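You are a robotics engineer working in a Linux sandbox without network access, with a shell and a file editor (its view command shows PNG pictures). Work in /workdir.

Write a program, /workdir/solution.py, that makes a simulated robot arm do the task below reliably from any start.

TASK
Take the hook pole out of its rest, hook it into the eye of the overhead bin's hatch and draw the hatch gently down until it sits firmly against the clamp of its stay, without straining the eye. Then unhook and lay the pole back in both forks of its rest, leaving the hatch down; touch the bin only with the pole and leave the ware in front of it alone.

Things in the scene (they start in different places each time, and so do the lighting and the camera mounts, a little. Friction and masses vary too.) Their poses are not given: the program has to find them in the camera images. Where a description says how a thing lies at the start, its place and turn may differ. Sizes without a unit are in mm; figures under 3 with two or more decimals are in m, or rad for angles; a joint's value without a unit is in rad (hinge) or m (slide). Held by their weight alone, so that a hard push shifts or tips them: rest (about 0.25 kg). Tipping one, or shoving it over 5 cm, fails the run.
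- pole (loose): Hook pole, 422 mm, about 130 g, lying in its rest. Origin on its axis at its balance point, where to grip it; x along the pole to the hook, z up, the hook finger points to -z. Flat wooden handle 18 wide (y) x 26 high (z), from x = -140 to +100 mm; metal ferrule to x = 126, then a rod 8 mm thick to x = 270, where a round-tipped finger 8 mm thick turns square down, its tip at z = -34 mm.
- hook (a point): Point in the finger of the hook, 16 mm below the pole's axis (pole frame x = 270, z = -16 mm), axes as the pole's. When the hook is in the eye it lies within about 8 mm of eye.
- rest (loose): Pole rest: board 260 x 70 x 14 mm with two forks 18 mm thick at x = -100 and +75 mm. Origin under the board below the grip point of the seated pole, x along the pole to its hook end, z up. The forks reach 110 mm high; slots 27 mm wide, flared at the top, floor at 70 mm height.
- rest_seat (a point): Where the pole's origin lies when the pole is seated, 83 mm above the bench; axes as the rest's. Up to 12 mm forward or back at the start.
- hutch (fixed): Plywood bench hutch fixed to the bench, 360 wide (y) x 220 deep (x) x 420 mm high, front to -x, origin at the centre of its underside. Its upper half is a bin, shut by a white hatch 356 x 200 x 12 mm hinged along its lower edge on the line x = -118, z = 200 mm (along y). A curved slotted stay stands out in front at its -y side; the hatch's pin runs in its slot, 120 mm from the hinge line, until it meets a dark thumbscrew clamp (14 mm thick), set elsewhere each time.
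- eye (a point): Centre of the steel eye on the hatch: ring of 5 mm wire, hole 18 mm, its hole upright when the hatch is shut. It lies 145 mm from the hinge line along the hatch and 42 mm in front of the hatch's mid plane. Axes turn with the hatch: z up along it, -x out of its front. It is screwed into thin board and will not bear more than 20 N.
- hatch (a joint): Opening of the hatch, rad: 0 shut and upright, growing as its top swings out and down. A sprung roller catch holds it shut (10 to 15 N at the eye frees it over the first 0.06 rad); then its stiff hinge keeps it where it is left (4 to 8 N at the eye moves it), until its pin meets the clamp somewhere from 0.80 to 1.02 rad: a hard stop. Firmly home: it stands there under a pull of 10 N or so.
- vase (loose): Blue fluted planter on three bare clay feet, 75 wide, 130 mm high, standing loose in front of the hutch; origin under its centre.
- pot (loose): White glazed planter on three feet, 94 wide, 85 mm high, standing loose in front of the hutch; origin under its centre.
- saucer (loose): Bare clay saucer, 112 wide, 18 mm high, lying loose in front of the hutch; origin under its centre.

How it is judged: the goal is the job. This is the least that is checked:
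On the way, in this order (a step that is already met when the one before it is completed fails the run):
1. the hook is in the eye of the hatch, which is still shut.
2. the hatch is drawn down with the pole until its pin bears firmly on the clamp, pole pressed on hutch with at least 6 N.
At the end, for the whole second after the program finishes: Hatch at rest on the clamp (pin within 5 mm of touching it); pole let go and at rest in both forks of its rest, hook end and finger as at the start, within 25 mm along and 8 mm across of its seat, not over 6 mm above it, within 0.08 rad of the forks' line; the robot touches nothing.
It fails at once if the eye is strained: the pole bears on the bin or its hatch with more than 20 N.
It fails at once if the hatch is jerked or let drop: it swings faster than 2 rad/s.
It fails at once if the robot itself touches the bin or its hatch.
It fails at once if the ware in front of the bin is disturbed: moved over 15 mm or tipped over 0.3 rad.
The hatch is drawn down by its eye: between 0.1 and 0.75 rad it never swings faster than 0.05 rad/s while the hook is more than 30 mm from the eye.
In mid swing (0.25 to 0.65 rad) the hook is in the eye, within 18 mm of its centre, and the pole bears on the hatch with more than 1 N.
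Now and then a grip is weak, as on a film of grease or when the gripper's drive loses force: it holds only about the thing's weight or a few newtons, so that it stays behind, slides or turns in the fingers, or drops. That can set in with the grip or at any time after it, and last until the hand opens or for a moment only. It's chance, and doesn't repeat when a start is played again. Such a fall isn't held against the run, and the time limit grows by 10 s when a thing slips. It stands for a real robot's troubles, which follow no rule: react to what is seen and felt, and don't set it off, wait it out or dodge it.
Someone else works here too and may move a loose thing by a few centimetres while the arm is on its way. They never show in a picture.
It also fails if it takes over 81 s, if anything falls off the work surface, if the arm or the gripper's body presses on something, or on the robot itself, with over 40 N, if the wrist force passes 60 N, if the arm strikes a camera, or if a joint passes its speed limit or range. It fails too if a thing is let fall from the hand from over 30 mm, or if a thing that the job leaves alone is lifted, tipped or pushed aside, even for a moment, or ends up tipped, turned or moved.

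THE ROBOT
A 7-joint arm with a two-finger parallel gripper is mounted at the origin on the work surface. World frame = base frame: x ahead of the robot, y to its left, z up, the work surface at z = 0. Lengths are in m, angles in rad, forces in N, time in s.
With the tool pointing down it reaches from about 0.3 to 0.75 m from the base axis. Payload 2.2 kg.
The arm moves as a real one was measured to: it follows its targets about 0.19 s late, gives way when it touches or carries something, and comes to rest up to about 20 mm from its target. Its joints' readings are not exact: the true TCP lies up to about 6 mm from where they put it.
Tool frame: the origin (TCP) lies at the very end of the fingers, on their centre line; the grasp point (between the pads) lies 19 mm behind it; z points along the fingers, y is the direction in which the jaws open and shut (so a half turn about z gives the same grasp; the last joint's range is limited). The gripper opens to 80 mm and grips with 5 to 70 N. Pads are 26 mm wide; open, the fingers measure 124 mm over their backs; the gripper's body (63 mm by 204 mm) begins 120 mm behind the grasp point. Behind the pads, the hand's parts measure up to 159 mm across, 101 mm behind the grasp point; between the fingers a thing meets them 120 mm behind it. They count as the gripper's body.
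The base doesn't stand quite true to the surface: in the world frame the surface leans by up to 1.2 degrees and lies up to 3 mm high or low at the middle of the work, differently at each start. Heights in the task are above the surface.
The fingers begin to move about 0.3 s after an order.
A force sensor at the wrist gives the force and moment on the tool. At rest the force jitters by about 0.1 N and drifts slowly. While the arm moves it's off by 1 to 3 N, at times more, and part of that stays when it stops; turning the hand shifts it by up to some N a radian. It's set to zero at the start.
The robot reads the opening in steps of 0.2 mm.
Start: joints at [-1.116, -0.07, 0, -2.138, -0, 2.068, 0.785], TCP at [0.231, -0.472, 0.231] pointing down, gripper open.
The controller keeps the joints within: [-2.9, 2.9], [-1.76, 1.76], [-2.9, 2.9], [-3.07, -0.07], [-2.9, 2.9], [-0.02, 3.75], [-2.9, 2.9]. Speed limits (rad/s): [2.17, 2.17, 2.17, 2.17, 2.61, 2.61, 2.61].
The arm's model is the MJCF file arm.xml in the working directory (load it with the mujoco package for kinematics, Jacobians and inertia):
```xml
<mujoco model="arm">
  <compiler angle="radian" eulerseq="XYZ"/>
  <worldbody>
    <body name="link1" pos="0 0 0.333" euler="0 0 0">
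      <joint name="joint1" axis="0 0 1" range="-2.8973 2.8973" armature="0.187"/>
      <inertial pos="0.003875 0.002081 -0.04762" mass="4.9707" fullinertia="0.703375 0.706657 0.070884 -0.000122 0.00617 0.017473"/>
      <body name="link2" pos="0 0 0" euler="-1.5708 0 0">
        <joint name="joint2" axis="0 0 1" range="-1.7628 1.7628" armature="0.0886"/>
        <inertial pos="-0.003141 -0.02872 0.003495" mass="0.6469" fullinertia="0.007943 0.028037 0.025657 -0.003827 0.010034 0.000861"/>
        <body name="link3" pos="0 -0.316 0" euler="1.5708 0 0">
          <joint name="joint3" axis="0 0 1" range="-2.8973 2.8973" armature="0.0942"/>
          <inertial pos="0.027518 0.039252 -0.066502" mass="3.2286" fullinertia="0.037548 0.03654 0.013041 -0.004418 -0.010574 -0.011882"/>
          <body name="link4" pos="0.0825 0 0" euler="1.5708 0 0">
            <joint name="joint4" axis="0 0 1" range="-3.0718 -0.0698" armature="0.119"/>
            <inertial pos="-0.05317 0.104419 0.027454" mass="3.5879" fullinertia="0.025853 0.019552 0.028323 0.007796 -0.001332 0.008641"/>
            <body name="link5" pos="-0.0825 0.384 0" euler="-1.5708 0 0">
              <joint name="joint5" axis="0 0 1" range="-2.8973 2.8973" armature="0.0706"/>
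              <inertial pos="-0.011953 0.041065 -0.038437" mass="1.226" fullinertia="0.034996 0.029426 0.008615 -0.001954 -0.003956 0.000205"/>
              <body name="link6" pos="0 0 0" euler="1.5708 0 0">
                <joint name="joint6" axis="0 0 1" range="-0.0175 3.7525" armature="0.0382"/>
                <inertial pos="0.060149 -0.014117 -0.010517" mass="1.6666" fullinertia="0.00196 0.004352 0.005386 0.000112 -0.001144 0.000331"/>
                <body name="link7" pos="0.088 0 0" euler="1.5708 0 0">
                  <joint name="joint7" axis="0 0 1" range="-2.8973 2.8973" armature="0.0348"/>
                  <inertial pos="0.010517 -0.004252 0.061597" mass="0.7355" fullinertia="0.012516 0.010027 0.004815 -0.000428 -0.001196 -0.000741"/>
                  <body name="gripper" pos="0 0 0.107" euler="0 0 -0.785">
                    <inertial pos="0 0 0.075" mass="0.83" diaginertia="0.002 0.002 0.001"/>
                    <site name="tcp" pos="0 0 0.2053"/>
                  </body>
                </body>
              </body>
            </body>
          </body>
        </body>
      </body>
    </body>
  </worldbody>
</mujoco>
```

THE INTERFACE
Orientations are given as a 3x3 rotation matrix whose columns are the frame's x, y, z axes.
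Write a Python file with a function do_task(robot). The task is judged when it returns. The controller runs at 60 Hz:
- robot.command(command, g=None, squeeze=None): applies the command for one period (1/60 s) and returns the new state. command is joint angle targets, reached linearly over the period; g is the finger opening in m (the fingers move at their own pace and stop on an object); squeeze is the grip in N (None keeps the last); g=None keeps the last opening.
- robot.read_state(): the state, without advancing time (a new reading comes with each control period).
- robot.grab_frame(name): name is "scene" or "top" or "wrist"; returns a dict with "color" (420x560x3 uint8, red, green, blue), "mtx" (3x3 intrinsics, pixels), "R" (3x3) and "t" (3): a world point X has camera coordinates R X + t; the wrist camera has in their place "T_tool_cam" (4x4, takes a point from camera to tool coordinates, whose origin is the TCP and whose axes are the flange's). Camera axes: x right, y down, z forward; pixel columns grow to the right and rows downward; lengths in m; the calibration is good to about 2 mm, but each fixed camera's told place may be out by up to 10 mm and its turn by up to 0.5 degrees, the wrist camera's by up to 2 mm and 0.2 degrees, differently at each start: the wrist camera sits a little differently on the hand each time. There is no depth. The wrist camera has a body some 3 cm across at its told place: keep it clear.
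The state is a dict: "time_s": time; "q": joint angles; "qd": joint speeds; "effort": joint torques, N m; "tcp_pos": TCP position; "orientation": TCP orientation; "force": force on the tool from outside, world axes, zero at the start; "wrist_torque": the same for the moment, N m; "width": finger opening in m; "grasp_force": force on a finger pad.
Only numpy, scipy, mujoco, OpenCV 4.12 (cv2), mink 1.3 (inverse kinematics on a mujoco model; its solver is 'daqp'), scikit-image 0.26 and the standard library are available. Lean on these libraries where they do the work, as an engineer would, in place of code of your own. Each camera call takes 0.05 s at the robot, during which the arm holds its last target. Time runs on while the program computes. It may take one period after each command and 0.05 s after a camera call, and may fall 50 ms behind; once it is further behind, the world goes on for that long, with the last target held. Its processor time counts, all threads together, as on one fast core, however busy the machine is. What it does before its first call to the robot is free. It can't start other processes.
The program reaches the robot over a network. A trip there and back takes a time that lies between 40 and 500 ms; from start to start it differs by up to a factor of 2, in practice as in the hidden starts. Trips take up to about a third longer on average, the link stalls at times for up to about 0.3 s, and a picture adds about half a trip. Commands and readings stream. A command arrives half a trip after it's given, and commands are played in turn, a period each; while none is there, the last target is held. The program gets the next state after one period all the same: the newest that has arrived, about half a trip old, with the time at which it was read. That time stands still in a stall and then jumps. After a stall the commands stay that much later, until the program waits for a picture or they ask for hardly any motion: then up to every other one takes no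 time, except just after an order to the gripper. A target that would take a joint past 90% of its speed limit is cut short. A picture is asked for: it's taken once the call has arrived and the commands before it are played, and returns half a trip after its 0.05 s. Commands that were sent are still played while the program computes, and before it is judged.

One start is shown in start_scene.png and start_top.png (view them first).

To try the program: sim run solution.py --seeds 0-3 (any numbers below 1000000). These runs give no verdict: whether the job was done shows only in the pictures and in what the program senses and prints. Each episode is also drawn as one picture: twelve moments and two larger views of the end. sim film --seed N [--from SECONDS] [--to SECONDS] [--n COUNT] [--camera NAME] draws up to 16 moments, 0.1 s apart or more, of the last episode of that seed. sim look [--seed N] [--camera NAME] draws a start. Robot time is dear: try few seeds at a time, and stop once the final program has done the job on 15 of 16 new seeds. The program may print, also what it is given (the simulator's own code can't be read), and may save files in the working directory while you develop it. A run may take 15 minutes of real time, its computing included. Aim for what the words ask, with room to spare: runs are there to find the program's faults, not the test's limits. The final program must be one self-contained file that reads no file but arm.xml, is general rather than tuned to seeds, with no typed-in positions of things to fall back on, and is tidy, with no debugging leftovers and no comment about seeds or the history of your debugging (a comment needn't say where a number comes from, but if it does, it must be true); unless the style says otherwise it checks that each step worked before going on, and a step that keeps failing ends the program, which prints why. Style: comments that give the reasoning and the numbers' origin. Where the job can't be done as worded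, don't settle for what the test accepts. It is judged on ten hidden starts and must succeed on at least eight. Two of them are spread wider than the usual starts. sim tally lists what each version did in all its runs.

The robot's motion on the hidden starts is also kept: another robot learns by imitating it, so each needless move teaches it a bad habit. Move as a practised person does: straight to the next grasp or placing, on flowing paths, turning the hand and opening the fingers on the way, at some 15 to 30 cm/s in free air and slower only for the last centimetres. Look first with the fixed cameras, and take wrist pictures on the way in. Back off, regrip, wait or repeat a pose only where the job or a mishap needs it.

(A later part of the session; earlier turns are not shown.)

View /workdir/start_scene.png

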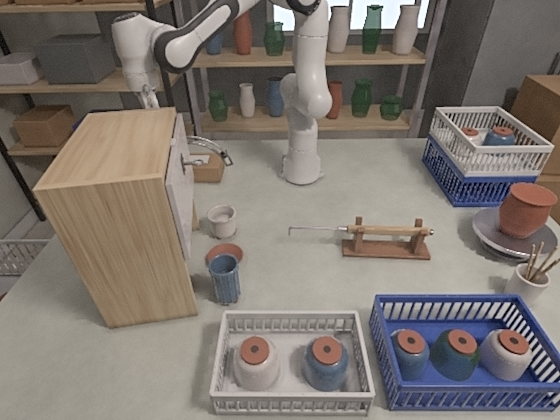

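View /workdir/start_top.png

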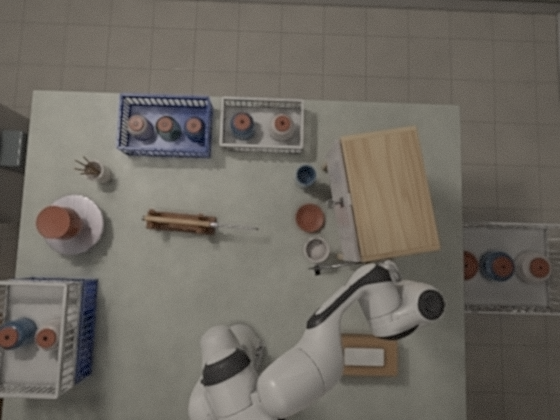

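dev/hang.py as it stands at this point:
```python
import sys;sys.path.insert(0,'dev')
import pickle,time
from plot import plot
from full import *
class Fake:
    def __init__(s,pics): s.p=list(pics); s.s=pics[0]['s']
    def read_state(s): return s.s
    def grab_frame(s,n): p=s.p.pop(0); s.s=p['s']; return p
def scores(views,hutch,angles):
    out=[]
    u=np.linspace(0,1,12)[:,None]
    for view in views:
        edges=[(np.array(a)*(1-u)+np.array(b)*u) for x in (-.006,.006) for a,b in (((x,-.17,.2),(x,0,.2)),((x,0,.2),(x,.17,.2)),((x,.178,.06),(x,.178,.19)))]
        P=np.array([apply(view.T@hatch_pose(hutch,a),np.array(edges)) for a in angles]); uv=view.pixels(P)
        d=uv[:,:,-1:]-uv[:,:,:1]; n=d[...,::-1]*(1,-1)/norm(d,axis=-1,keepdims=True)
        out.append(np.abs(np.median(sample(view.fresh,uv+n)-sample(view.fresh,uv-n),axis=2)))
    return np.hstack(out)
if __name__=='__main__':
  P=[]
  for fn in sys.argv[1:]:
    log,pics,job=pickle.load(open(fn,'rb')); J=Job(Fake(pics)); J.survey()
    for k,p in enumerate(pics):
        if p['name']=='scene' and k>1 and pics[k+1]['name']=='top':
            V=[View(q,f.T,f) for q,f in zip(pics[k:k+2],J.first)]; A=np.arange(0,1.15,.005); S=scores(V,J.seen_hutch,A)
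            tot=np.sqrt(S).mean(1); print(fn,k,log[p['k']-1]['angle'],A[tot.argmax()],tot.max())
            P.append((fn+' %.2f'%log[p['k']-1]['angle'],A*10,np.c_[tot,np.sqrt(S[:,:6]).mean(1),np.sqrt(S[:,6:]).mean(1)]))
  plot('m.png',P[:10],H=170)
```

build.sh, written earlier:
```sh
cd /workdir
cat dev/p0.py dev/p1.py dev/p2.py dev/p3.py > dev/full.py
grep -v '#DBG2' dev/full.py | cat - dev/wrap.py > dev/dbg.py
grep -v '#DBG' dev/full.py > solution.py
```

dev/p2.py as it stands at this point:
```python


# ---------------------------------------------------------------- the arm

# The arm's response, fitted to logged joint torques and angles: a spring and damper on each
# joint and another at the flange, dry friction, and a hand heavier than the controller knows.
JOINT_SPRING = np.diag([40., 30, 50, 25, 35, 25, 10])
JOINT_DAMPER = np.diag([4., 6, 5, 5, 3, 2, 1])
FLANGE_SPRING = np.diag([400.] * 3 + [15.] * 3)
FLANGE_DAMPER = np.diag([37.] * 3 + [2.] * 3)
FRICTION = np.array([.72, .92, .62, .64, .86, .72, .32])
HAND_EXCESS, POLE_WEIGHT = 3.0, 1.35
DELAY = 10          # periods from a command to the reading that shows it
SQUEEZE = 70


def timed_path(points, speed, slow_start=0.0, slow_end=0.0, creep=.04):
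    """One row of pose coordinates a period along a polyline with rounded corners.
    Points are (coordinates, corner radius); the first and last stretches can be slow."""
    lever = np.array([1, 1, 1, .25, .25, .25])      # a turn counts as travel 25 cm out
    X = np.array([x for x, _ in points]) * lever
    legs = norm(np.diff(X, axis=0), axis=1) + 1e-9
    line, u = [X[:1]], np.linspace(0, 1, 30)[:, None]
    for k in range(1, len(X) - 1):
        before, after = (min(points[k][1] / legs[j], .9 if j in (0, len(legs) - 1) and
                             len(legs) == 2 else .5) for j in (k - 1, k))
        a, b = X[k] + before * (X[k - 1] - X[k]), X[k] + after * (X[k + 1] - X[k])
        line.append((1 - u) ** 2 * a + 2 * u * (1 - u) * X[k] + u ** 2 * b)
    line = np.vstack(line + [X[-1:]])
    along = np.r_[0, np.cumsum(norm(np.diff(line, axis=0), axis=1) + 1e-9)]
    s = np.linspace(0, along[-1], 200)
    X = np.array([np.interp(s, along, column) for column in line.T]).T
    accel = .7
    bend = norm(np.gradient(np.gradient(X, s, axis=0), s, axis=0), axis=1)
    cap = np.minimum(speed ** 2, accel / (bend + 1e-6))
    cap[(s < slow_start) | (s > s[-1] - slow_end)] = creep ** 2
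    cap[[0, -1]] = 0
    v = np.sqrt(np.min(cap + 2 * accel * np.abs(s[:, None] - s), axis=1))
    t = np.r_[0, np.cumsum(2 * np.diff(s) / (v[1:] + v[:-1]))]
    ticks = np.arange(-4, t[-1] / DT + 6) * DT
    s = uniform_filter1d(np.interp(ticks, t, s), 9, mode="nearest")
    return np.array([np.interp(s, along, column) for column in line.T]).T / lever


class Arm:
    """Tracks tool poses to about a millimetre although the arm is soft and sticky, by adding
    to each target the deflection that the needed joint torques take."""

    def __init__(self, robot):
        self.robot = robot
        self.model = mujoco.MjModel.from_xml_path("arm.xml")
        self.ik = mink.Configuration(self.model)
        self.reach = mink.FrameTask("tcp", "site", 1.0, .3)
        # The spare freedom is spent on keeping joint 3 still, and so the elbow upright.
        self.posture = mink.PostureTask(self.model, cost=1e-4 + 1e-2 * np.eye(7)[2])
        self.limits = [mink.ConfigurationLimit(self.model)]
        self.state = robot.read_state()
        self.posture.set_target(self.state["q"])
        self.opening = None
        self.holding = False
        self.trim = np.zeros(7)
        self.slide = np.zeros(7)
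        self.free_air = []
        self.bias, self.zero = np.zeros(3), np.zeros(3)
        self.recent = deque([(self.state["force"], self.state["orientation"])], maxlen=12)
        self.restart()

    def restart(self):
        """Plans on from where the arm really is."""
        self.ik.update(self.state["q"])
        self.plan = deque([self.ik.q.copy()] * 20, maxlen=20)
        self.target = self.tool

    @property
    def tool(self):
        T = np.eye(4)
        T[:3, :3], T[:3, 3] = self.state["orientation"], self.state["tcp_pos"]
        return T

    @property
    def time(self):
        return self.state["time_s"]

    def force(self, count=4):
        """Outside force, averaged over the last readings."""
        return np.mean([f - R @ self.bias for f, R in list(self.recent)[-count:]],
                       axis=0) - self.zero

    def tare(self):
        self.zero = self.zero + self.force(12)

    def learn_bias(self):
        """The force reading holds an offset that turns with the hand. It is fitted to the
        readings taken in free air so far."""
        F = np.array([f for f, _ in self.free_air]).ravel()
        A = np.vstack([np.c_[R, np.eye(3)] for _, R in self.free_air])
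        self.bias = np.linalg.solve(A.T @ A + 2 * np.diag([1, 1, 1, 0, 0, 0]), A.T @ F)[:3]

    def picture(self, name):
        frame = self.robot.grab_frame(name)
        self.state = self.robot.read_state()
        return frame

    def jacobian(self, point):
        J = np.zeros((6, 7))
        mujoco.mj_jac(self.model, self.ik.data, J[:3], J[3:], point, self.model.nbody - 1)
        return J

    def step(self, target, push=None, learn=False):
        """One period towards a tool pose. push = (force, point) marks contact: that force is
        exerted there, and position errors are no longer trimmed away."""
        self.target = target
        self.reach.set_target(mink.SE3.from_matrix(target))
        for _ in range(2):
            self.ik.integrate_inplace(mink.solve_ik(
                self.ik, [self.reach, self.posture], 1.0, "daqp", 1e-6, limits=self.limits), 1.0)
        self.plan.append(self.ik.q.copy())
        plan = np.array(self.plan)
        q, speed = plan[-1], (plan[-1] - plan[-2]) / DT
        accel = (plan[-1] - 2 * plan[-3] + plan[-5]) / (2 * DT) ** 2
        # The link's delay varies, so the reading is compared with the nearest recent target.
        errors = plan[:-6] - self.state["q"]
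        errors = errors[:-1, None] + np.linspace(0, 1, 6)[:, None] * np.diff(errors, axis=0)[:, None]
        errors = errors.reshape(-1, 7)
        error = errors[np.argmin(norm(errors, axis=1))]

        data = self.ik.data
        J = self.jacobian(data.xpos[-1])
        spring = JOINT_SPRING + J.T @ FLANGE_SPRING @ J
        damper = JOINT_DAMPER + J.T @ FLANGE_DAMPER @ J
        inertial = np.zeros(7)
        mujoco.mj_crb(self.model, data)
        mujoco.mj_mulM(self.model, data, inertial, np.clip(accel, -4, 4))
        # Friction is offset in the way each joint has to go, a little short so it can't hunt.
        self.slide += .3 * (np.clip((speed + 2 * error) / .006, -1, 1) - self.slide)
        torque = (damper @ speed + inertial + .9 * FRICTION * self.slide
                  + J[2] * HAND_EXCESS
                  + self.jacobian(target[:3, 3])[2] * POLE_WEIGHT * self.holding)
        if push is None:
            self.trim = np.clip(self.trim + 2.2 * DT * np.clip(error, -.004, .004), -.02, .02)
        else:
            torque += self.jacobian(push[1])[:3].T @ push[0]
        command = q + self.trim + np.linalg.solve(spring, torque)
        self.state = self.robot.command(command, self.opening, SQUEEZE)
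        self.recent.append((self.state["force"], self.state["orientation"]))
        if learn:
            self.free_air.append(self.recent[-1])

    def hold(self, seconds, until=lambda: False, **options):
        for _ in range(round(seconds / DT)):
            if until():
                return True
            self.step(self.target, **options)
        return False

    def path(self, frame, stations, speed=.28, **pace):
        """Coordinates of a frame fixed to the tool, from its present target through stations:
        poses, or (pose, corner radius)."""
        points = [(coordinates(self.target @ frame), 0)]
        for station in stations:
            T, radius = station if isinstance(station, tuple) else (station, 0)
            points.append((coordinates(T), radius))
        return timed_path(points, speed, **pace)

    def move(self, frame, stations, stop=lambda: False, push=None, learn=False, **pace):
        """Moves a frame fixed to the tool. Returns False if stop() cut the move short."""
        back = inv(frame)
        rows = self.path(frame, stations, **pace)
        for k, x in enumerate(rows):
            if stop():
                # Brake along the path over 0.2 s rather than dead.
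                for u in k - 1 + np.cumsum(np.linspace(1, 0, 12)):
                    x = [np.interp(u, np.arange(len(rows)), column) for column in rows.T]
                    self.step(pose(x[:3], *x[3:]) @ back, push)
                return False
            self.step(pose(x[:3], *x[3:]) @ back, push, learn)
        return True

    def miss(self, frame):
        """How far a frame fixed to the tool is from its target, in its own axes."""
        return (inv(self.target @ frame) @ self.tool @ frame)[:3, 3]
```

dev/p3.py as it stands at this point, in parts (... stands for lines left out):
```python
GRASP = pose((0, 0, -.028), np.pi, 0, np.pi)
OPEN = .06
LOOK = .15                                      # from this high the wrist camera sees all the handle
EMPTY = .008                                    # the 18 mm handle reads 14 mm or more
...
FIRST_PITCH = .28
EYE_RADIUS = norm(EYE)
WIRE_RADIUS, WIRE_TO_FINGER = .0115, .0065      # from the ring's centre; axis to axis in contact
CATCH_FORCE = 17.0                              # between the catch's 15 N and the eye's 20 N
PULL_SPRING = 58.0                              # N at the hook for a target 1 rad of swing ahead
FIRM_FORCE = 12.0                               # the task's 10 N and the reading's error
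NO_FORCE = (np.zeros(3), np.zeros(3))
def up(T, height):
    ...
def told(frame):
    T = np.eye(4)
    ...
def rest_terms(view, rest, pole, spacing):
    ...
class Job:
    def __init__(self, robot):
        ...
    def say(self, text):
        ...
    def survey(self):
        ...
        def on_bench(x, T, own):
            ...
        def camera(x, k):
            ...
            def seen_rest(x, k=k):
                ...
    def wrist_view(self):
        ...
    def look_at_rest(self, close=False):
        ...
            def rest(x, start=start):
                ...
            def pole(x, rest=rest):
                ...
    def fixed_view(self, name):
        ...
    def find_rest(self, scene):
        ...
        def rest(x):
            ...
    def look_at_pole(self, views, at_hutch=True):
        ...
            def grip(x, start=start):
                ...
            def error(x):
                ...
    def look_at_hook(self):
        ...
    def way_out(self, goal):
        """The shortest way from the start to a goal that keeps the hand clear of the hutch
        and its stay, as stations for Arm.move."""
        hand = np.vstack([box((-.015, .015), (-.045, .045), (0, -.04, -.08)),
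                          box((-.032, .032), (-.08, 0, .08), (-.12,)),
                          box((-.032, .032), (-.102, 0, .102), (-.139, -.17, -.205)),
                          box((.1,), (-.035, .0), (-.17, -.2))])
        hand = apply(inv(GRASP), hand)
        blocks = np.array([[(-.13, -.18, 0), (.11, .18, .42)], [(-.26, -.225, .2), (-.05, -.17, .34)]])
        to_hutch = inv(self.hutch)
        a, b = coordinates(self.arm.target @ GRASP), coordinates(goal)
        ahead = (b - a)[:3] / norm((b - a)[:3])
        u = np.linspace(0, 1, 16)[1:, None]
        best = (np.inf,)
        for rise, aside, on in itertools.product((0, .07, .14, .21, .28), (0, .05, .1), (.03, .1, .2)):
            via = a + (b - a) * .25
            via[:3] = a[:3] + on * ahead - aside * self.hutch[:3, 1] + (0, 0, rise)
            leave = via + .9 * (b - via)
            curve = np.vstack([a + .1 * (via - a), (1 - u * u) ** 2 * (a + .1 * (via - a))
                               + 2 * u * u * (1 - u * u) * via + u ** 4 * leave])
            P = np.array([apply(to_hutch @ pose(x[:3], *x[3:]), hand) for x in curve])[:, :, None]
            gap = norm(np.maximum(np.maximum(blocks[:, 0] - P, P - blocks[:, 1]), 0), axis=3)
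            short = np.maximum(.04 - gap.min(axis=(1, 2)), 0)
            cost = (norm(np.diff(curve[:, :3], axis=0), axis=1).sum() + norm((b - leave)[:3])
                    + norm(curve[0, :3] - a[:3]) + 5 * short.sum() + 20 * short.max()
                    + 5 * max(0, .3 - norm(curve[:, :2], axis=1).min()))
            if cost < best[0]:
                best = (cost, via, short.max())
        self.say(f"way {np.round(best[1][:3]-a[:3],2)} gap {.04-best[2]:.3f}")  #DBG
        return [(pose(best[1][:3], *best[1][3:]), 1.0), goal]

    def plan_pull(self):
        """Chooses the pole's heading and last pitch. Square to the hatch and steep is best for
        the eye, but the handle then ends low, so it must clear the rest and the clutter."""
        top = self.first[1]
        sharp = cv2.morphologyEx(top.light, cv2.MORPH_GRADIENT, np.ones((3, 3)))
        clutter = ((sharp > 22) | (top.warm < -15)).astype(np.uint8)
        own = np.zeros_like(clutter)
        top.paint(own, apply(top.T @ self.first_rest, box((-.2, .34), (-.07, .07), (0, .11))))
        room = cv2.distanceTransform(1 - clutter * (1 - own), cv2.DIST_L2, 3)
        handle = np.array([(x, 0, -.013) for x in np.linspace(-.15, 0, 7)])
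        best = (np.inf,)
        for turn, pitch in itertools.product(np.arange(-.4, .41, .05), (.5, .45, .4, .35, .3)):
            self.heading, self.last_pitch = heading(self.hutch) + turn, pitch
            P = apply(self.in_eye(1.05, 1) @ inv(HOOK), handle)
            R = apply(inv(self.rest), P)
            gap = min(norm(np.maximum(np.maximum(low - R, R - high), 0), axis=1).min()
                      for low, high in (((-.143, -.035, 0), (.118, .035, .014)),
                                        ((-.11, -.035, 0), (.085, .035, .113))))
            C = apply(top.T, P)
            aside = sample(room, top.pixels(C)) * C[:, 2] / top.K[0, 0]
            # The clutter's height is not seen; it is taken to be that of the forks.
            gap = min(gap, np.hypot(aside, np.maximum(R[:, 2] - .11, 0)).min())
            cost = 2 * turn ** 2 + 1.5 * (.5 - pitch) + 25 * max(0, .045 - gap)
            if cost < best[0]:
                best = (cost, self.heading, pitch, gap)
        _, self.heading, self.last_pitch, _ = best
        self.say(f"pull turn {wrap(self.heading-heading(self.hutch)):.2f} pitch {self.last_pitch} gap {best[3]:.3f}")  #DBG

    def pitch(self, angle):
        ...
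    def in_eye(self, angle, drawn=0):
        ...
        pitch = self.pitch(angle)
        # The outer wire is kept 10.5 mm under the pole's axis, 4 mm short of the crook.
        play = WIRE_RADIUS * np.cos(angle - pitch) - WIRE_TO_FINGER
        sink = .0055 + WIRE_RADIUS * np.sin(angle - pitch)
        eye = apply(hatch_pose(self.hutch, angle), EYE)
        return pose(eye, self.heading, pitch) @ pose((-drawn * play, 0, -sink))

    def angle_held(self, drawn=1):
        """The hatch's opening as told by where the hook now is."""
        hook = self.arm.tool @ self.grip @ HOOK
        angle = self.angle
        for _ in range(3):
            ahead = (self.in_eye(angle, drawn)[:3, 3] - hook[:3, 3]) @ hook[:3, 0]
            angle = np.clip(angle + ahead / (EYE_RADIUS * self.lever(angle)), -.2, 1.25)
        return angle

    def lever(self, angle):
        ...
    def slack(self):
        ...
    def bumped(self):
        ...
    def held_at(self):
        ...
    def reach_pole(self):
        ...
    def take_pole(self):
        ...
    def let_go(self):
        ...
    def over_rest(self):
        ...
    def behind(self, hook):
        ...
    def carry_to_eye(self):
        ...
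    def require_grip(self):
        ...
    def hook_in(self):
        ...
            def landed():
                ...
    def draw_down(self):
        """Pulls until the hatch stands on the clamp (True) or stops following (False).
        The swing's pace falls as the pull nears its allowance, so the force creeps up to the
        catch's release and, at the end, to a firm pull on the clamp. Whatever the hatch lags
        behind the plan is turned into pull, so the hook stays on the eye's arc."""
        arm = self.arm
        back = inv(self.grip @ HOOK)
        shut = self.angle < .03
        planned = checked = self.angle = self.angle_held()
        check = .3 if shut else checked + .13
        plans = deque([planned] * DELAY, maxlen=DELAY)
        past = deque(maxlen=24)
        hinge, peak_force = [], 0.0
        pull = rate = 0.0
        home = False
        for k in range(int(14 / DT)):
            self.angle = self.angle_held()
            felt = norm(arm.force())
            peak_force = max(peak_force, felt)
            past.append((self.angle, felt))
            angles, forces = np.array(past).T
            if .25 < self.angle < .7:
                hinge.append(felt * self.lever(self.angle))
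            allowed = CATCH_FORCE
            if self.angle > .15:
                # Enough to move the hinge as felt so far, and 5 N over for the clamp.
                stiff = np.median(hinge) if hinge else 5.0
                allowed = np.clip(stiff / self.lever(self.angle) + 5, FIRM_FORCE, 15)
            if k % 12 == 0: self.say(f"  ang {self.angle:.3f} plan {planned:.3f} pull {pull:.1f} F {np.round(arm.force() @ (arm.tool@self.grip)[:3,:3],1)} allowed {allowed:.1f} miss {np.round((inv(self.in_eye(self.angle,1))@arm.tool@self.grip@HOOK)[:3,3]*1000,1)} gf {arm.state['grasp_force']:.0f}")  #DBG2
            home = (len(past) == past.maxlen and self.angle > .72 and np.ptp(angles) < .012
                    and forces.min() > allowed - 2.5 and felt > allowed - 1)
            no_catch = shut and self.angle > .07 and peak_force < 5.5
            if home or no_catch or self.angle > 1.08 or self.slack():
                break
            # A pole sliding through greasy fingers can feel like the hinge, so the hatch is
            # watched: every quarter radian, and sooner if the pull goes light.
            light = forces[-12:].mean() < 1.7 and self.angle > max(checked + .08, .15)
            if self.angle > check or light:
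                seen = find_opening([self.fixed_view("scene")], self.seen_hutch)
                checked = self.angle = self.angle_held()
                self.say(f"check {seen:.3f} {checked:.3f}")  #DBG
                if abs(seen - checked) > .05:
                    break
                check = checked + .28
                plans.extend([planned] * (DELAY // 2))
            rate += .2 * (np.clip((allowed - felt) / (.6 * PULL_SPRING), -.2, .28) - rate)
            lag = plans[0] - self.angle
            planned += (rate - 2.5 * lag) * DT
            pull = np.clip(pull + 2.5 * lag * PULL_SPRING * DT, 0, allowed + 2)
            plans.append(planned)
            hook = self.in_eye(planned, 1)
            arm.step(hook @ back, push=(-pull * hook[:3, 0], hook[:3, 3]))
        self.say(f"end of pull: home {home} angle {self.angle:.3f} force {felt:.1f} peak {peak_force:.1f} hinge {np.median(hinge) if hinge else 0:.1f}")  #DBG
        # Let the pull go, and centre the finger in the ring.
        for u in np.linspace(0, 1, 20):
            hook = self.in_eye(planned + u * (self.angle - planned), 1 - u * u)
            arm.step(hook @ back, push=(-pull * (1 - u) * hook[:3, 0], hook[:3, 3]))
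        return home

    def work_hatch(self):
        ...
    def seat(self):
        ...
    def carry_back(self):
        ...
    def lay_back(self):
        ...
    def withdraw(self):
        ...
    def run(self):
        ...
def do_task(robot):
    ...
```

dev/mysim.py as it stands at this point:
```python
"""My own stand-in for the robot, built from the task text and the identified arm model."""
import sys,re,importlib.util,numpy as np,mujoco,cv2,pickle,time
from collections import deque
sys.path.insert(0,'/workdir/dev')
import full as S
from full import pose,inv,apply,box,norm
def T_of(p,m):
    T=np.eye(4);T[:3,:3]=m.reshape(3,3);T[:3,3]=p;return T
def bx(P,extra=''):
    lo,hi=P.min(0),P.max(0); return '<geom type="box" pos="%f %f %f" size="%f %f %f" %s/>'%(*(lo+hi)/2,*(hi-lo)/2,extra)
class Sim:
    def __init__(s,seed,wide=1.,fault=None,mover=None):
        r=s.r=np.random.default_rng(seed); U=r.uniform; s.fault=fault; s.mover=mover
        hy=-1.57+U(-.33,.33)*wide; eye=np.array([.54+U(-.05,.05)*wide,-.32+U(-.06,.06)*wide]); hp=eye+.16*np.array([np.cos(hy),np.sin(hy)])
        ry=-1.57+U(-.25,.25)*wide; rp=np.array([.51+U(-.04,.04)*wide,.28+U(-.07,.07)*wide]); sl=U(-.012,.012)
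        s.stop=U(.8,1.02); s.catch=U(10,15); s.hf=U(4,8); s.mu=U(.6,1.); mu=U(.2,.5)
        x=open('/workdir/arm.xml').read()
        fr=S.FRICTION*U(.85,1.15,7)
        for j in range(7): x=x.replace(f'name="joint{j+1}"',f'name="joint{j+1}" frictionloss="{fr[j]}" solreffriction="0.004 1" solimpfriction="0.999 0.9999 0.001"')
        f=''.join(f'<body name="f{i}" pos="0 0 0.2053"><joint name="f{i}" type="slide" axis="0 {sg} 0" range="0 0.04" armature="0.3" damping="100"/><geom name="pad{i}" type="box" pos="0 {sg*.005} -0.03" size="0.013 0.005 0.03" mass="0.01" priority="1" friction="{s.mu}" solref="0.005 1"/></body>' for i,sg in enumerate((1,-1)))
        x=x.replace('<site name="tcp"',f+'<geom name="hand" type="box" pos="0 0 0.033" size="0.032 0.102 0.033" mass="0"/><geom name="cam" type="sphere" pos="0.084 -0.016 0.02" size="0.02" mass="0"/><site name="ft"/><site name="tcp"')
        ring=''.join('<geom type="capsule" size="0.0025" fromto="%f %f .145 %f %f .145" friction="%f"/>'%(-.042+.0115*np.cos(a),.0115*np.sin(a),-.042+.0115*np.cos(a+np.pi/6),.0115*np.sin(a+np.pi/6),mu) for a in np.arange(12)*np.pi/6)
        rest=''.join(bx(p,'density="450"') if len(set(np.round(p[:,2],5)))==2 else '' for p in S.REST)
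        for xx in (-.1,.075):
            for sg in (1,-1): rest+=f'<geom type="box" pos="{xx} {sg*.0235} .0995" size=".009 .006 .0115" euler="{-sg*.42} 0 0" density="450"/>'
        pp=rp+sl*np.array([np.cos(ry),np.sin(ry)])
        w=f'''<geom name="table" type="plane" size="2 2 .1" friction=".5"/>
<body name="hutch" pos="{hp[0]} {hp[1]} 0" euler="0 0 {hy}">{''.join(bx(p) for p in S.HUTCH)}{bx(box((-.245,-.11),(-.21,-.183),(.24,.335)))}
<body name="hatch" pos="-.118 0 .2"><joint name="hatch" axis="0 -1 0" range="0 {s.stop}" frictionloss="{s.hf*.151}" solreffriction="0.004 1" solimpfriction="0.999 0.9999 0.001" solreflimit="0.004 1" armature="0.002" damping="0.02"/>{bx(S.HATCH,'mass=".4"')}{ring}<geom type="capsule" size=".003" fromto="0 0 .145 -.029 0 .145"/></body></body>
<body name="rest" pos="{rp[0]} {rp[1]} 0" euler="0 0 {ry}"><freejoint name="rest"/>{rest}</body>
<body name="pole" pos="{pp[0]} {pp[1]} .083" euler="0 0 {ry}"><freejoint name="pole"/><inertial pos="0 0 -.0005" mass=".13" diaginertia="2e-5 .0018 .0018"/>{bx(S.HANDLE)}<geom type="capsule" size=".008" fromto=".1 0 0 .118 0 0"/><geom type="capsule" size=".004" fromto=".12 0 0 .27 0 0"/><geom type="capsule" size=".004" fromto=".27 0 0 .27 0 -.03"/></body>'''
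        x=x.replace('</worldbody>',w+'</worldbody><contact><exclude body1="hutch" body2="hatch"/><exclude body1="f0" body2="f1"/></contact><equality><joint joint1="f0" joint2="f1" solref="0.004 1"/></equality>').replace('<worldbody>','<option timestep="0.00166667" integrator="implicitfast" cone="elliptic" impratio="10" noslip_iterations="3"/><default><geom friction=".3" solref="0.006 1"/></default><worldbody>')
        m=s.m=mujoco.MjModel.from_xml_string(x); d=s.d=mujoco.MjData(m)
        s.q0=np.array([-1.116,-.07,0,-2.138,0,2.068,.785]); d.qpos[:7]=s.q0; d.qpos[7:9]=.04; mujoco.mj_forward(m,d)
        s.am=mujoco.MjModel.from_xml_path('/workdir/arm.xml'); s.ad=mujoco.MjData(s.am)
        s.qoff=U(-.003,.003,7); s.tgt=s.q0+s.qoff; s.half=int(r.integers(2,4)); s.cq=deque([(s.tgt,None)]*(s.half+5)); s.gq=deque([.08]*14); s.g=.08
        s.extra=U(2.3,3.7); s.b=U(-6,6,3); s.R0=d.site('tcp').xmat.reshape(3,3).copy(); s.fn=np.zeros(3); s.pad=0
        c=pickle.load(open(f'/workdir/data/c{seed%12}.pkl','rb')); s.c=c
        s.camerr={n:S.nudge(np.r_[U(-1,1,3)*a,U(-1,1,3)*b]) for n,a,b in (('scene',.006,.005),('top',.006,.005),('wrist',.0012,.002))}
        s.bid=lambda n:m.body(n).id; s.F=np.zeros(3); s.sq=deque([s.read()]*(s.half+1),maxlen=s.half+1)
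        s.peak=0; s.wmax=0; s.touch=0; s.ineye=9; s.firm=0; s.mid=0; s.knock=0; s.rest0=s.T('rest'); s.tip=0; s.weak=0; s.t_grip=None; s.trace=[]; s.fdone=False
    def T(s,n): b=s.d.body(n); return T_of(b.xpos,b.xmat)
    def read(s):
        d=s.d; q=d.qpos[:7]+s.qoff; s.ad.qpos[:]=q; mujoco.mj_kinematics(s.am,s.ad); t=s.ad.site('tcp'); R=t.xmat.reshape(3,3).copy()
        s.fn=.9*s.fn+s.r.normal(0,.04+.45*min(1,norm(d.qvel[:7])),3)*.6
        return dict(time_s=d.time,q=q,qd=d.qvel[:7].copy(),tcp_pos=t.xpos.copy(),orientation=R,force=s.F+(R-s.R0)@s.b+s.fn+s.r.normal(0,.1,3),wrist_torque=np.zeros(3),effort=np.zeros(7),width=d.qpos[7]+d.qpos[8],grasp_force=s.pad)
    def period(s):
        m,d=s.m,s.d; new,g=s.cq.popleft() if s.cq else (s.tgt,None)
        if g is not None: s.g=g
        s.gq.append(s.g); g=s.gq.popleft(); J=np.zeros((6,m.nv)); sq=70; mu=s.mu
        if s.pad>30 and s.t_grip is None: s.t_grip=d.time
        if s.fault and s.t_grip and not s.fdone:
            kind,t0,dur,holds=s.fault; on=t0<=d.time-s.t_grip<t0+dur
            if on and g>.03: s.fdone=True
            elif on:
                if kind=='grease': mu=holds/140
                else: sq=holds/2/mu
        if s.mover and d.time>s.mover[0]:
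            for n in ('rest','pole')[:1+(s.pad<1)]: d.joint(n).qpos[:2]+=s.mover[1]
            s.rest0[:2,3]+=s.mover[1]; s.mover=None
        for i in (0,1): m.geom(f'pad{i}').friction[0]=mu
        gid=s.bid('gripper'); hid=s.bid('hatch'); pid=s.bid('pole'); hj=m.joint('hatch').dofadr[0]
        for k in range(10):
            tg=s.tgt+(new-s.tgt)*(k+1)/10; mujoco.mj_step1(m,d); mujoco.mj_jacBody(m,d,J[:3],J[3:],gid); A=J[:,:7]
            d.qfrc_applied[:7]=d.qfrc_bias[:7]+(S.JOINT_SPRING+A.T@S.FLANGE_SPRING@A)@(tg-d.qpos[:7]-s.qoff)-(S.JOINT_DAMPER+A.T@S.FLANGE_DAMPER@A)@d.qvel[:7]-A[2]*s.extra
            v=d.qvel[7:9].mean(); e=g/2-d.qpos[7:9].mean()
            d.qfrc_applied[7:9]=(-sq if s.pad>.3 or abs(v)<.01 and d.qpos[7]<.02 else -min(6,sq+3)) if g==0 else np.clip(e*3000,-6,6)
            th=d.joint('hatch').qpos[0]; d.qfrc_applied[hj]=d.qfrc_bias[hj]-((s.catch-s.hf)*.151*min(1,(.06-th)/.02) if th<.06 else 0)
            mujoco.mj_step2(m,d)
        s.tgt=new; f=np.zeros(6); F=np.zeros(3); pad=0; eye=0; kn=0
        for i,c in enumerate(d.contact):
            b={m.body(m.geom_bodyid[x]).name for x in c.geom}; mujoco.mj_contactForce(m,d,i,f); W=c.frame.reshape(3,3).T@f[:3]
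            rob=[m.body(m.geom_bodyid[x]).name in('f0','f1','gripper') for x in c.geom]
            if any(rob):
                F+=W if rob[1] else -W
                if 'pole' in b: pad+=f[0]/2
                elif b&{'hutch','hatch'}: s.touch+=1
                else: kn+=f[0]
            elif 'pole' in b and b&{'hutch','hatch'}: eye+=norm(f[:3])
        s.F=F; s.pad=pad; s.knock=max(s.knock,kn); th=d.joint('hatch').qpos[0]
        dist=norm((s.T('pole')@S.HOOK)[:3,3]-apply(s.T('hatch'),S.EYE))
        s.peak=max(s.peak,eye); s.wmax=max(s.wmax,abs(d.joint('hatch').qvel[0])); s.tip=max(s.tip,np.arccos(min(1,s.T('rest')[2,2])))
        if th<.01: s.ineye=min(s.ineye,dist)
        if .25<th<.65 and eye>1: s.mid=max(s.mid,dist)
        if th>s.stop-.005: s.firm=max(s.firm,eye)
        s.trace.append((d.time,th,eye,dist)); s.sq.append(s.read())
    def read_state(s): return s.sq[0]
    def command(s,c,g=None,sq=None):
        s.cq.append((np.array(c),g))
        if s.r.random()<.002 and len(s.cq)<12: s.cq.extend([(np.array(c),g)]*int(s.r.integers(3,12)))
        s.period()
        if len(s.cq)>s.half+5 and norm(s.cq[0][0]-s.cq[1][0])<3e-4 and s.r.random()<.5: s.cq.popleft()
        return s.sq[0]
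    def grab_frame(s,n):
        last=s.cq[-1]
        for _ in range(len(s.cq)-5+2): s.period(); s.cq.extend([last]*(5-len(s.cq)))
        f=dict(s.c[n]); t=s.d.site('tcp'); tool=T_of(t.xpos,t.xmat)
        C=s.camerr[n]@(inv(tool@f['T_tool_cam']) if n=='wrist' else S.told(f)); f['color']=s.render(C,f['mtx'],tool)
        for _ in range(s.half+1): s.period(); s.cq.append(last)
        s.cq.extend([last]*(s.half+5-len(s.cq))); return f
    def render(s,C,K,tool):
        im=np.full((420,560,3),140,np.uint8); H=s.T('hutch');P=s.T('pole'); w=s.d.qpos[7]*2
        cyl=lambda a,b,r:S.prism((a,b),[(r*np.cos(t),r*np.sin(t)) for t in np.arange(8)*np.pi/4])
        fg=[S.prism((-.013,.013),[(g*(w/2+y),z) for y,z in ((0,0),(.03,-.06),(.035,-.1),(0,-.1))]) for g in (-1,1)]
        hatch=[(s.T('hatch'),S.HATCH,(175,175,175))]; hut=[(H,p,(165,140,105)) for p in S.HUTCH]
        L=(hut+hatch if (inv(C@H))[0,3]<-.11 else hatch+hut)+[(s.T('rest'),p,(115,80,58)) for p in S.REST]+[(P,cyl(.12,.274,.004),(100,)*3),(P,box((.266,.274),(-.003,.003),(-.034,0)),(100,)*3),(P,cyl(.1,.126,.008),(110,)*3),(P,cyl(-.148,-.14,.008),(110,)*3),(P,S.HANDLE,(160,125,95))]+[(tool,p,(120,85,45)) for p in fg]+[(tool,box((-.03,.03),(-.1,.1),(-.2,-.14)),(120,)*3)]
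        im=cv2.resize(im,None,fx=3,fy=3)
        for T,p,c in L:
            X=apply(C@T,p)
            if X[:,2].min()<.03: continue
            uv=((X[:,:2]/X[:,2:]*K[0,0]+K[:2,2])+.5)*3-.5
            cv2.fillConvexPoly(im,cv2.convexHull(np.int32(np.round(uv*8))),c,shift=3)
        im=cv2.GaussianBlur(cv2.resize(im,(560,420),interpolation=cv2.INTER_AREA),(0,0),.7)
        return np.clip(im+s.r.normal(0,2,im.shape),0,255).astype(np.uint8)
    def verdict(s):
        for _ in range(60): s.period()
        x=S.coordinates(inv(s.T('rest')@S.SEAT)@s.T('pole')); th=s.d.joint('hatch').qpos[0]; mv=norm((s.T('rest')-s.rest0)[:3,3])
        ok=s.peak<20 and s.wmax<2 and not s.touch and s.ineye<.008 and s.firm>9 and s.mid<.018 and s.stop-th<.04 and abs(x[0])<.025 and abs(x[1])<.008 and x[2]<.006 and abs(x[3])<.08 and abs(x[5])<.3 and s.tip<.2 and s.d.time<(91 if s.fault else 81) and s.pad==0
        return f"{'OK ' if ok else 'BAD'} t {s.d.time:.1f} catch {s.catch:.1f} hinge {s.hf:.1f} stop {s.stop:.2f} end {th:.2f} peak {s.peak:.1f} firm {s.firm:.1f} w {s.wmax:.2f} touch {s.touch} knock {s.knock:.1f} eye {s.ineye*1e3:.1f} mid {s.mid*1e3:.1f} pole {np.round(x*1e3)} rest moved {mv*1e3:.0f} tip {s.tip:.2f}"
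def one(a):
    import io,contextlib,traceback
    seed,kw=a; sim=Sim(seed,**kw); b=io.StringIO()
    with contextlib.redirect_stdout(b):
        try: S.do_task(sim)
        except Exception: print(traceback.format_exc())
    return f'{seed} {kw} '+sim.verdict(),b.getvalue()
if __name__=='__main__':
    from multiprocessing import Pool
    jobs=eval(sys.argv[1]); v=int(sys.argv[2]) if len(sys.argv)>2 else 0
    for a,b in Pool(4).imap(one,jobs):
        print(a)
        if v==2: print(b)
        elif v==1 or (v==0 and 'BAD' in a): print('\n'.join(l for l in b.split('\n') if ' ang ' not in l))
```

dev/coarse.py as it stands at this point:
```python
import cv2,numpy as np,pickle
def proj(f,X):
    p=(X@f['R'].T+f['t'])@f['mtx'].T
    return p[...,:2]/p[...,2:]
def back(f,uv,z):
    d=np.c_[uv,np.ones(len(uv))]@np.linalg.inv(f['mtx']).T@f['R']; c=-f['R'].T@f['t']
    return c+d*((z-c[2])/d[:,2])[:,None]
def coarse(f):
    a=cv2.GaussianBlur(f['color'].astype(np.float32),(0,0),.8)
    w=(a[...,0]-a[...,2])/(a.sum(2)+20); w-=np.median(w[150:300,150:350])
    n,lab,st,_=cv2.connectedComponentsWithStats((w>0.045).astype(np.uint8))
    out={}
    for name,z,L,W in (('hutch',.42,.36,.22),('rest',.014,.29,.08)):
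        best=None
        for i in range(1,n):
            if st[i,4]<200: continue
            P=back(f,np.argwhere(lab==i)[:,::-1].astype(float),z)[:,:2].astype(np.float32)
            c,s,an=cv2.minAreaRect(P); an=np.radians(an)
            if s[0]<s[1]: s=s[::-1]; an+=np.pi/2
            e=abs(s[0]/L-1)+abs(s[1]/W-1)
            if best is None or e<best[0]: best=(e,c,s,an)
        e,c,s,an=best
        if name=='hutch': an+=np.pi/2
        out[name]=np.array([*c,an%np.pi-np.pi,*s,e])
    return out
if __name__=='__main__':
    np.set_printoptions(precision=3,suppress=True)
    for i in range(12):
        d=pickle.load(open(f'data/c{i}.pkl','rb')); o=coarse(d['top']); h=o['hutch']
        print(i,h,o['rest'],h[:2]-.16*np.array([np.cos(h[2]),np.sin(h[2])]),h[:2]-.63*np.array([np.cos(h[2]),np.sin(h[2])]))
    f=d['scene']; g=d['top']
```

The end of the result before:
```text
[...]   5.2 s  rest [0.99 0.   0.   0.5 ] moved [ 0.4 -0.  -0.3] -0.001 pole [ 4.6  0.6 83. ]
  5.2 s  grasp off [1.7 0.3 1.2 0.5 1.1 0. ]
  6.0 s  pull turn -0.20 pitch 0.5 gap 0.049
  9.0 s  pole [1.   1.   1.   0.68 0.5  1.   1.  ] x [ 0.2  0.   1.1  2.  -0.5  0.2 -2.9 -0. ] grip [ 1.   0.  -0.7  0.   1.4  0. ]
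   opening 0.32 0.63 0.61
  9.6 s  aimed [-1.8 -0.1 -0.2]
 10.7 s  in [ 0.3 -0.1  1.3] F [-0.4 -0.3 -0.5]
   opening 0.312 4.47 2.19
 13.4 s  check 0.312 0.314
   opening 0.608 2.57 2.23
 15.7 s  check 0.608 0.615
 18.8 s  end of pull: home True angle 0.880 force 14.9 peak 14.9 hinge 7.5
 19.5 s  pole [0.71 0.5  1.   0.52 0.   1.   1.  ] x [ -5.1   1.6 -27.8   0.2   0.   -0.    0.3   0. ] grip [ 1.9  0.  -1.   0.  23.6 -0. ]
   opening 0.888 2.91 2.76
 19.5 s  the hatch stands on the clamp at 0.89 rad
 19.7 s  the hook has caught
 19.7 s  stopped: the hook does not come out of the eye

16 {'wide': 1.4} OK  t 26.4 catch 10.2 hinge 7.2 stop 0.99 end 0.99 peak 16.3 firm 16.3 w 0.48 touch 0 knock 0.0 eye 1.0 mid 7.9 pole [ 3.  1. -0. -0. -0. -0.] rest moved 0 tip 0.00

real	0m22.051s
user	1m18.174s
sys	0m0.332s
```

```bash
cd /workdir; python - <<'E'
s=open('dev/p2.py').read()
s=s.replace("""        self.state = self.robot.read_state()
        return frame""","""        self.state = self.robot.read_state()
        self.recent.extend([(self.state["force"], self.state["orientation"])] * 6)
        return frame""")
a=s.index('def timed_path'); b=s.index('    along = np.r_')
s=s[:a]+'''def rounded(points, count=30):
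    """Samples of a polyline of pose coordinates whose corners are cut by parabolas.
    Points are (coordinates, how far from the corner the cut may begin)."""
    X = np.array([x for x, _ in points])
    legs = norm(np.diff(X, axis=0) * LEVER, axis=1) + 1e-9
    most = 1.0 if len(legs) == 2 else .5        # a leg between two corners is shared
    line, u = [X[:1]], np.linspace(0, 1, count)[:, None] ** 1.5
    for k in range(1, len(X) - 1):
        before, after = (min(points[k][1] / legs[j], most) for j in (k - 1, k))
        a, b = X[k] + before * (X[k - 1] - X[k]), X[k] + after * (X[k + 1] - X[k])
        line.append((1 - u) ** 2 * a + 2 * u * (1 - u) * X[k] + u ** 2 * b)
    return np.vstack(line + [X[-1:]])


def timed_path(points, speed=.28, slow_start=0.0, slow_end=0.0, creep=.04):
    """One row of pose coordinates a period along rounded(points), as fast as the speed and
    the bends allow. The first and last stretches can be held to a creep."""
    line = rounded(points) * LEVER
'''+s[b:]
s=s.replace("/ lever","/ LEVER").replace("SQUEEZE = 70\n","SQUEEZE = 70\nLEVER = np.array([1, 1, 1, .25, .25, .25])      # along a path, a turn counts as travel 25 cm out\n")
a=s.index('    def path('); b=s.index('        for k, x in enumerate(rows)')
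s=s[:a]+'''    def move(self, frame, stations, stop=lambda: False, push=None, learn=False, **pace):
        """Moves a frame fixed to the tool through stations: poses, or (pose, corner cut).
        Returns False if stop() cut the move short."""
        stations = [s if isinstance(s, tuple) else (s, 0) for s in [self.target @ frame, *stations]]
        rows = timed_path([(coordinates(T), cut) for T, cut in stations], **pace)
        back = inv(frame)
'''+s[b:]
open('dev/p2.py','w').write(s)

s=open('dev/p3.py').read()
a=s.index('        hand = np.vstack'); b=s.index('    def plan_pull')
s=s[:a]+'''        hand = apply(inv(GRASP), np.vstack([
            box((-.015, .015), (-.045, .045), (0,)),                        # finger tips
            box((-.02, .02), (-.062, 0, .062), (-.04, -.08)),               # their backs
            box((-.032, .032), (-.08, 0, .08), (-.12,)),
            box((-.032, .032), (-.102, 0, .102), (-.139, -.17, -.205)),     # body
            box((.1,), (-.035, 0), (-.17, -.2))]))                          # wrist camera
        blocks = np.array([[(-.125, -.18, 0), (.11, .18, .42)],             # hutch
                           [(-.25, -.22, .22), (-.06, -.175, .335)]])       # stay and thumbscrew
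        to_hutch = inv(self.hutch)
        a, b = coordinates(self.arm.target @ GRASP), coordinates(goal)
        ahead = (b - a)[:3] / norm((b - a)[:3])
        best = (np.inf,)
        for rise, aside, on in itertools.product((0, .08, .16, .24, .32), (0, .06, .12, .18),
                                                 (0, .1, .2)):
            via = a + (b - a) * (.05 + on)
            via[:3] = a[:3] + on * ahead - aside * self.hutch[:3, 1] + (0, 0, rise)
            curve = rounded([(a, 0), (via, 1), (b, 0)], 22)[1:-1]
            turns = np.exp(1j * curve[:, 3:4]) * (hand[:, 0] + 1j * hand[:, 1])
            P = np.dstack([turns.real, turns.imag, 0 * turns.real + hand[:, 2]]) + curve[:, None, :3]
            P = apply(to_hutch, P)[:, :, None]
            gap = norm(np.maximum(np.maximum(blocks[:, 0] - P, P - blocks[:, 1]), 0), axis=3)
            gap = gap.min(axis=(1, 2))
            # 4 cm is wanted; from a start that is nearer than that, at least never nearer still.
            cost = (norm(np.diff(curve[:, :3], axis=0), axis=1).sum()
                    + 2 * np.maximum(.04 - gap, 0).sum() + 40 * (min(gap[0], .04) - min(gap.min(), .04))
                    + 5 * max(0, .29 - norm(curve[:, :2], axis=1).min()))
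            if cost < best[0]:
                best = (cost, via, gap[0], gap[1:].min())
        self.say(f"way {np.round(best[1][:3]-a[:3],2)} gap {best[2]:.3f} {best[3]:.3f}")  #DBG
        return [(pose(best[1][:3], *best[1][3:]), 1), goal]

'''+s[b:]
s=s.replace('''            hook = self.in_eye(planned, 1)
            arm.step(hook @ back, push=(-pull * hook[:3, 0], hook[:3, 3]))
''','''            hook = self.pulled_to(planned, 1)
            arm.step(hook @ back, push=(-pull * hook[:3, 0], hook[:3, 3]))
''').replace("hook = self.in_eye(planned + u","hook = self.pulled_to(planned + u")
s=s.replace('''    def angle_held(''','''    def pulled_to(self, planned, drawn):
        """The hook's target for a planned opening. Any lead over the hatch beyond the delay's
        worth goes straight along the pole, since pressing the crook down would turn the grip."""
        on_arc = min(planned, self.angle + .055)
        lead = (planned - on_arc) * EYE_RADIUS * self.lever(on_arc)
        return self.in_eye(on_arc, drawn) @ pose((-lead, 0, 0))

    def angle_held(''')
s=s.replace("FIRM_FORCE, 15)","FIRM_FORCE, 14)")
s=s.replace('''pull * (1 - u) * hook[:3, 0], hook[:3, 3]))
        return home''','''pull * (1 - u) * hook[:3, 0], hook[:3, 3]))
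        arm.hold(.1, push=NO_FORCE)
        return home''')
open('dev/p3.py','w').write(s)
s=open('dev/mysim.py').read()
s=s.replace("(-.245,-.11),(-.21,-.183),(.24,.335)","(-.24,-.11),(-.205,-.183),(.25,.33)")
open('dev/mysim.py','w').write(s)
E
sh dev/build.sh; export OMP_NUM_THREADS=1; cat > dev/t4.py <<'E'
from hang import *
for i in range(12):
    d=pickle.load(open(f'data/c{i}.pkl','rb')); J=Job(Fake([dict(d[n],s=d['s']) for n in ('scene','top')])); t=time.process_time(); ok=J.survey(); t1=time.process_time(); J.first_rest=J.rest
    J.way_out(up(J.pole,LOOK)); t2=time.process_time(); J.plan_pull(); print(i,ok,np.round([t1-t,t2-t1,time.process_time()-t2],3))
E
python dev/t4.py; python dev/mysim.py "[(i,dict(wide=1+.4*(i>8))) for i in range(1,17)]" 1 | grep -E "^[0-9]|way"
```

```text
  0.0 s  way [0.02 0.19 0.08] gap 0.039 0.041
  0.0 s  pull turn 0.00 pitch 0.5 gap 0.050
0 True [0.281 0.02  0.023]
  0.0 s  way [-0.06  0.01  0.08] gap 0.049 0.051
  0.0 s  pull turn 0.25 pitch 0.5 gap 0.058
1 True [0.272 0.016 0.017]
  0.0 s  way [-0.17 -0.06  0.32] gap 0.007 0.011
  0.0 s  pull turn 0.00 pitch 0.5 gap 0.180
2 True [0.278 0.019 0.018]
  0.0 s  way [-0.18  0.01  0.32] gap 0.000 0.000
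  0.0 s  pull turn -0.25 pitch 0.5 gap 0.037
3 True [0.253 0.017 0.017]
  0.0 s  way [-0.18 -0.03  0.32] gap 0.015 0.018
  0.0 s  pull turn 0.00 pitch 0.5 gap 0.053
4 True [0.258 0.02  0.018]
  0.0 s  way [-0.1   0.23 -0.01] gap 0.021 0.025
  0.0 s  pull turn 0.15 pitch 0.5 gap 0.058
5 True [0.285 0.019 0.018]
  0.0 s  way [-0.18 -0.    0.08] gap 0.002 0.006
  0.0 s  pull turn 0.20 pitch 0.5 gap 0.053
6 True [0.29  0.021 0.02 ]
  0.0 s  way [-0.17  0.06  0.08] gap 0.014 0.018
  0.0 s  pull turn 0.35 pitch 0.5 gap 0.027
7 True [0.285 0.02  0.019]
  0.0 s  way [-0.06  0.    0.08] gap 0.048 0.043
  0.0 s  pull turn -0.05 pitch 0.5 gap 0.045
8 True [0.274 0.019 0.018]
  0.0 s  way [-0.03  0.09  0.08] gap 0.065 0.041
  0.0 s  pull turn 0.00 pitch 0.5 gap 0.080
9 True [0.278 0.019 0.018]
  0.0 s  way [-0.18 -0.    0.08] gap 0.037 0.040
  0.0 s  pull turn -0.10 pitch 0.5 gap 0.045
10 True [0.282 0.021 0.018]
  0.0 s  way [-0.12  0.03 -0.  ] gap 0.020 0.023
  0.0 s  pull turn 0.15 pitch 0.5 gap 0.044
11 True [0.281 0.02  0.018]
1 {'wide': 1.0} OK  t 24.7 catch 12.7 hinge 4.1 stop 0.89 end 0.89 peak 13.6 firm 13.6 w 0.92 touch 0 knock 0.0 eye 1.2 mid 7.2 pole [ 0.  1. -0.  1. -0.  0.] rest moved 0 tip 0.00
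  0.2 s  way [-0.12 -0.    0.  ] gap 0.045 0.044
2 {'wide': 1.0} BAD t 25.7 catch 11.4 hinge 6.6 stop 0.81 end 0.81 peak 15.0 firm 15.0 w 0.60 touch 24 knock 0.0 eye 0.4 mid 6.8 pole [-0.  0. -0. -1. -0. -0.] rest moved 0 tip 0.00
  0.2 s  way [-0.18  0.03  0.32] gap 0.000 0.000
3 {'wide': 1.0} BAD t 24.8 catch 13.7 hinge 4.5 stop 0.84 end 0.84 peak 14.2 firm 12.3 w 0.87 touch 31 knock 0.0 eye 0.2 mid 6.7 pole [-3.  1. -0. -3. -0. -0.] rest moved 0 tip 0.00
  0.2 s  way [-0.17  0.05  0.32] gap 0.000 0.000
4 {'wide': 1.0} OK  t 26.7 catch 14.4 hinge 6.2 stop 0.84 end 0.84 peak 15.0 firm 14.1 w 0.63 touch 0 knock 0.0 eye 0.7 mid 6.5 pole [ 0.  2. -0. -2. -0. -0.] rest moved 0 tip 0.00
  0.3 s  way [-0.17 -0.05  0.32] gap 0.054 0.050
5 {'wide': 1.0} OK  t 26.2 catch 10.2 hinge 8.0 stop 0.81 end 0.81 peak 13.6 firm 13.6 w 0.39 touch 0 knock 0.0 eye 0.4 mid 6.1 pole [-4.  1. -0. -1. -0. -0.] rest moved 0 tip 0.00
  0.2 s  way [-0.18 -0.04  0.  ] gap 0.054 0.057
6 {'wide': 1.0} OK  t 25.2 catch 13.4 hinge 4.5 stop 0.87 end 0.87 peak 13.9 firm 12.4 w 0.82 touch 0 knock 0.0 eye 1.3 mid 7.5 pole [-0.  1. -0. -2. -0. -0.] rest moved 0 tip 0.00
  0.2 s  way [-0.18 -0.    0.24] gap 0.008 0.012
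7 {'wide': 1.0} OK  t 27.7 catch 14.0 hinge 5.9 stop 0.98 end 0.98 peak 14.5 firm 14.3 w 0.91 touch 0 knock 0.0 eye 0.8 mid 6.8 pole [-2.  2. -0. -3. -0. -0.] rest moved 0 tip 0.00
  0.3 s  way [-0.12 -0.01  0.  ] gap 0.066 0.041
8 {'wide': 1.0} OK  t 25.8 catch 10.5 hinge 5.9 stop 0.88 end 0.88 peak 13.4 firm 13.4 w 0.65 touch 0 knock 0.0 eye 0.3 mid 7.6 pole [-0. -0. -0. -1. -0. -0.] rest moved 0 tip 0.00
  0.2 s  way [-0.12  0.01  0.08] gap 0.054 0.054
9 {'wide': 1.4} OK  t 27.6 catch 10.1 hinge 5.7 stop 1.00 end 1.00 peak 15.3 firm 15.3 w 0.49 touch 0 knock 0.0 eye 0.6 mid 7.1 pole [-3. -1. -0. -1. -0. -0.] rest moved 0 tip 0.00
  0.3 s  way [-0.17 -0.06  0.24] gap 0.023 0.029
10 {'wide': 1.4} OK  t 27.9 catch 12.1 hinge 7.8 stop 0.99 end 0.99 peak 17.0 firm 17.0 w 0.42 touch 0 knock 0.0 eye 0.6 mid 7.3 pole [-3. -0. -0. -1. -0. -0.] rest moved 0 tip 0.00
  0.3 s  way [-0.16 -0.07  0.32] gap 0.034 0.040
11 {'wide': 1.4} BAD t 27.4 catch 14.7 hinge 6.5 stop 0.83 end 0.83 peak 15.3 firm 15.3 w 0.80 touch 56 knock 0.0 eye 0.7 mid 7.4 pole [-2.  0. -0.  1. -0.  0.] rest moved 0 tip 0.00
  0.3 s  way [-0.11  0.04  0.32] gap 0.000 0.000
12 {'wide': 1.4} OK  t 26.3 catch 14.5 hinge 7.4 stop 0.83 end 0.83 peak 14.9 firm 13.7 w 0.70 touch 0 knock 0.0 eye 1.4 mid 6.3 pole [ 0.  2. -0. -0. -0. -0.] rest moved 0 tip 0.00
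  0.2 s  way [ 0.01  0.2  -0.01] gap 0.063 0.048
13 {'wide': 1.4} OK  t 27.3 catch 14.6 hinge 7.9 stop 0.80 end 0.80 peak 16.2 firm 16.2 w 0.52 touch 0 knock 0.0 eye 0.8 mid 7.4 pole [-3.  1. -0. -1. -0. -0.] rest moved 0 tip 0.00
  0.3 s  way [-0.11 -0.04  0.  ] gap 0.091 0.060
14 {'wide': 1.4} OK  t 27.6 catch 12.3 hinge 6.3 stop 0.96 end 0.96 peak 14.4 firm 14.4 w 0.52 touch 0 knock 0.0 eye 0.7 mid 6.9 pole [ 1.  2. -0. -1. -0. -0.] rest moved 0 tip 0.00
  0.2 s  way [-0.17 -0.05  0.32] gap 0.034 0.040
15 {'wide': 1.4} OK  t 26.8 catch 12.3 hinge 7.9 stop 0.88 end 0.88 peak 15.5 firm 15.5 w 0.61 touch 0 knock 0.0 eye 0.7 mid 6.8 pole [-1. -0. -0.  0. -0.  0.] rest moved 0 tip 0.00
  0.3 s  way [-0.04  0.16  0.07] gap 0.055 0.056
16 {'wide': 1.4} OK  t 26.6 catch 10.2 hinge 7.2 stop 0.99 end 0.99 peak 15.9 firm 15.9 w 0.45 touch 0 knock 0.0 eye 1.0 mid 7.9 pole [ 2.  1. -0.  0. -0. -0.] rest moved 0 tip 0.00
  0.2 s  way [-0.18 -0.01  0.16] gap 0.015 0.019
```

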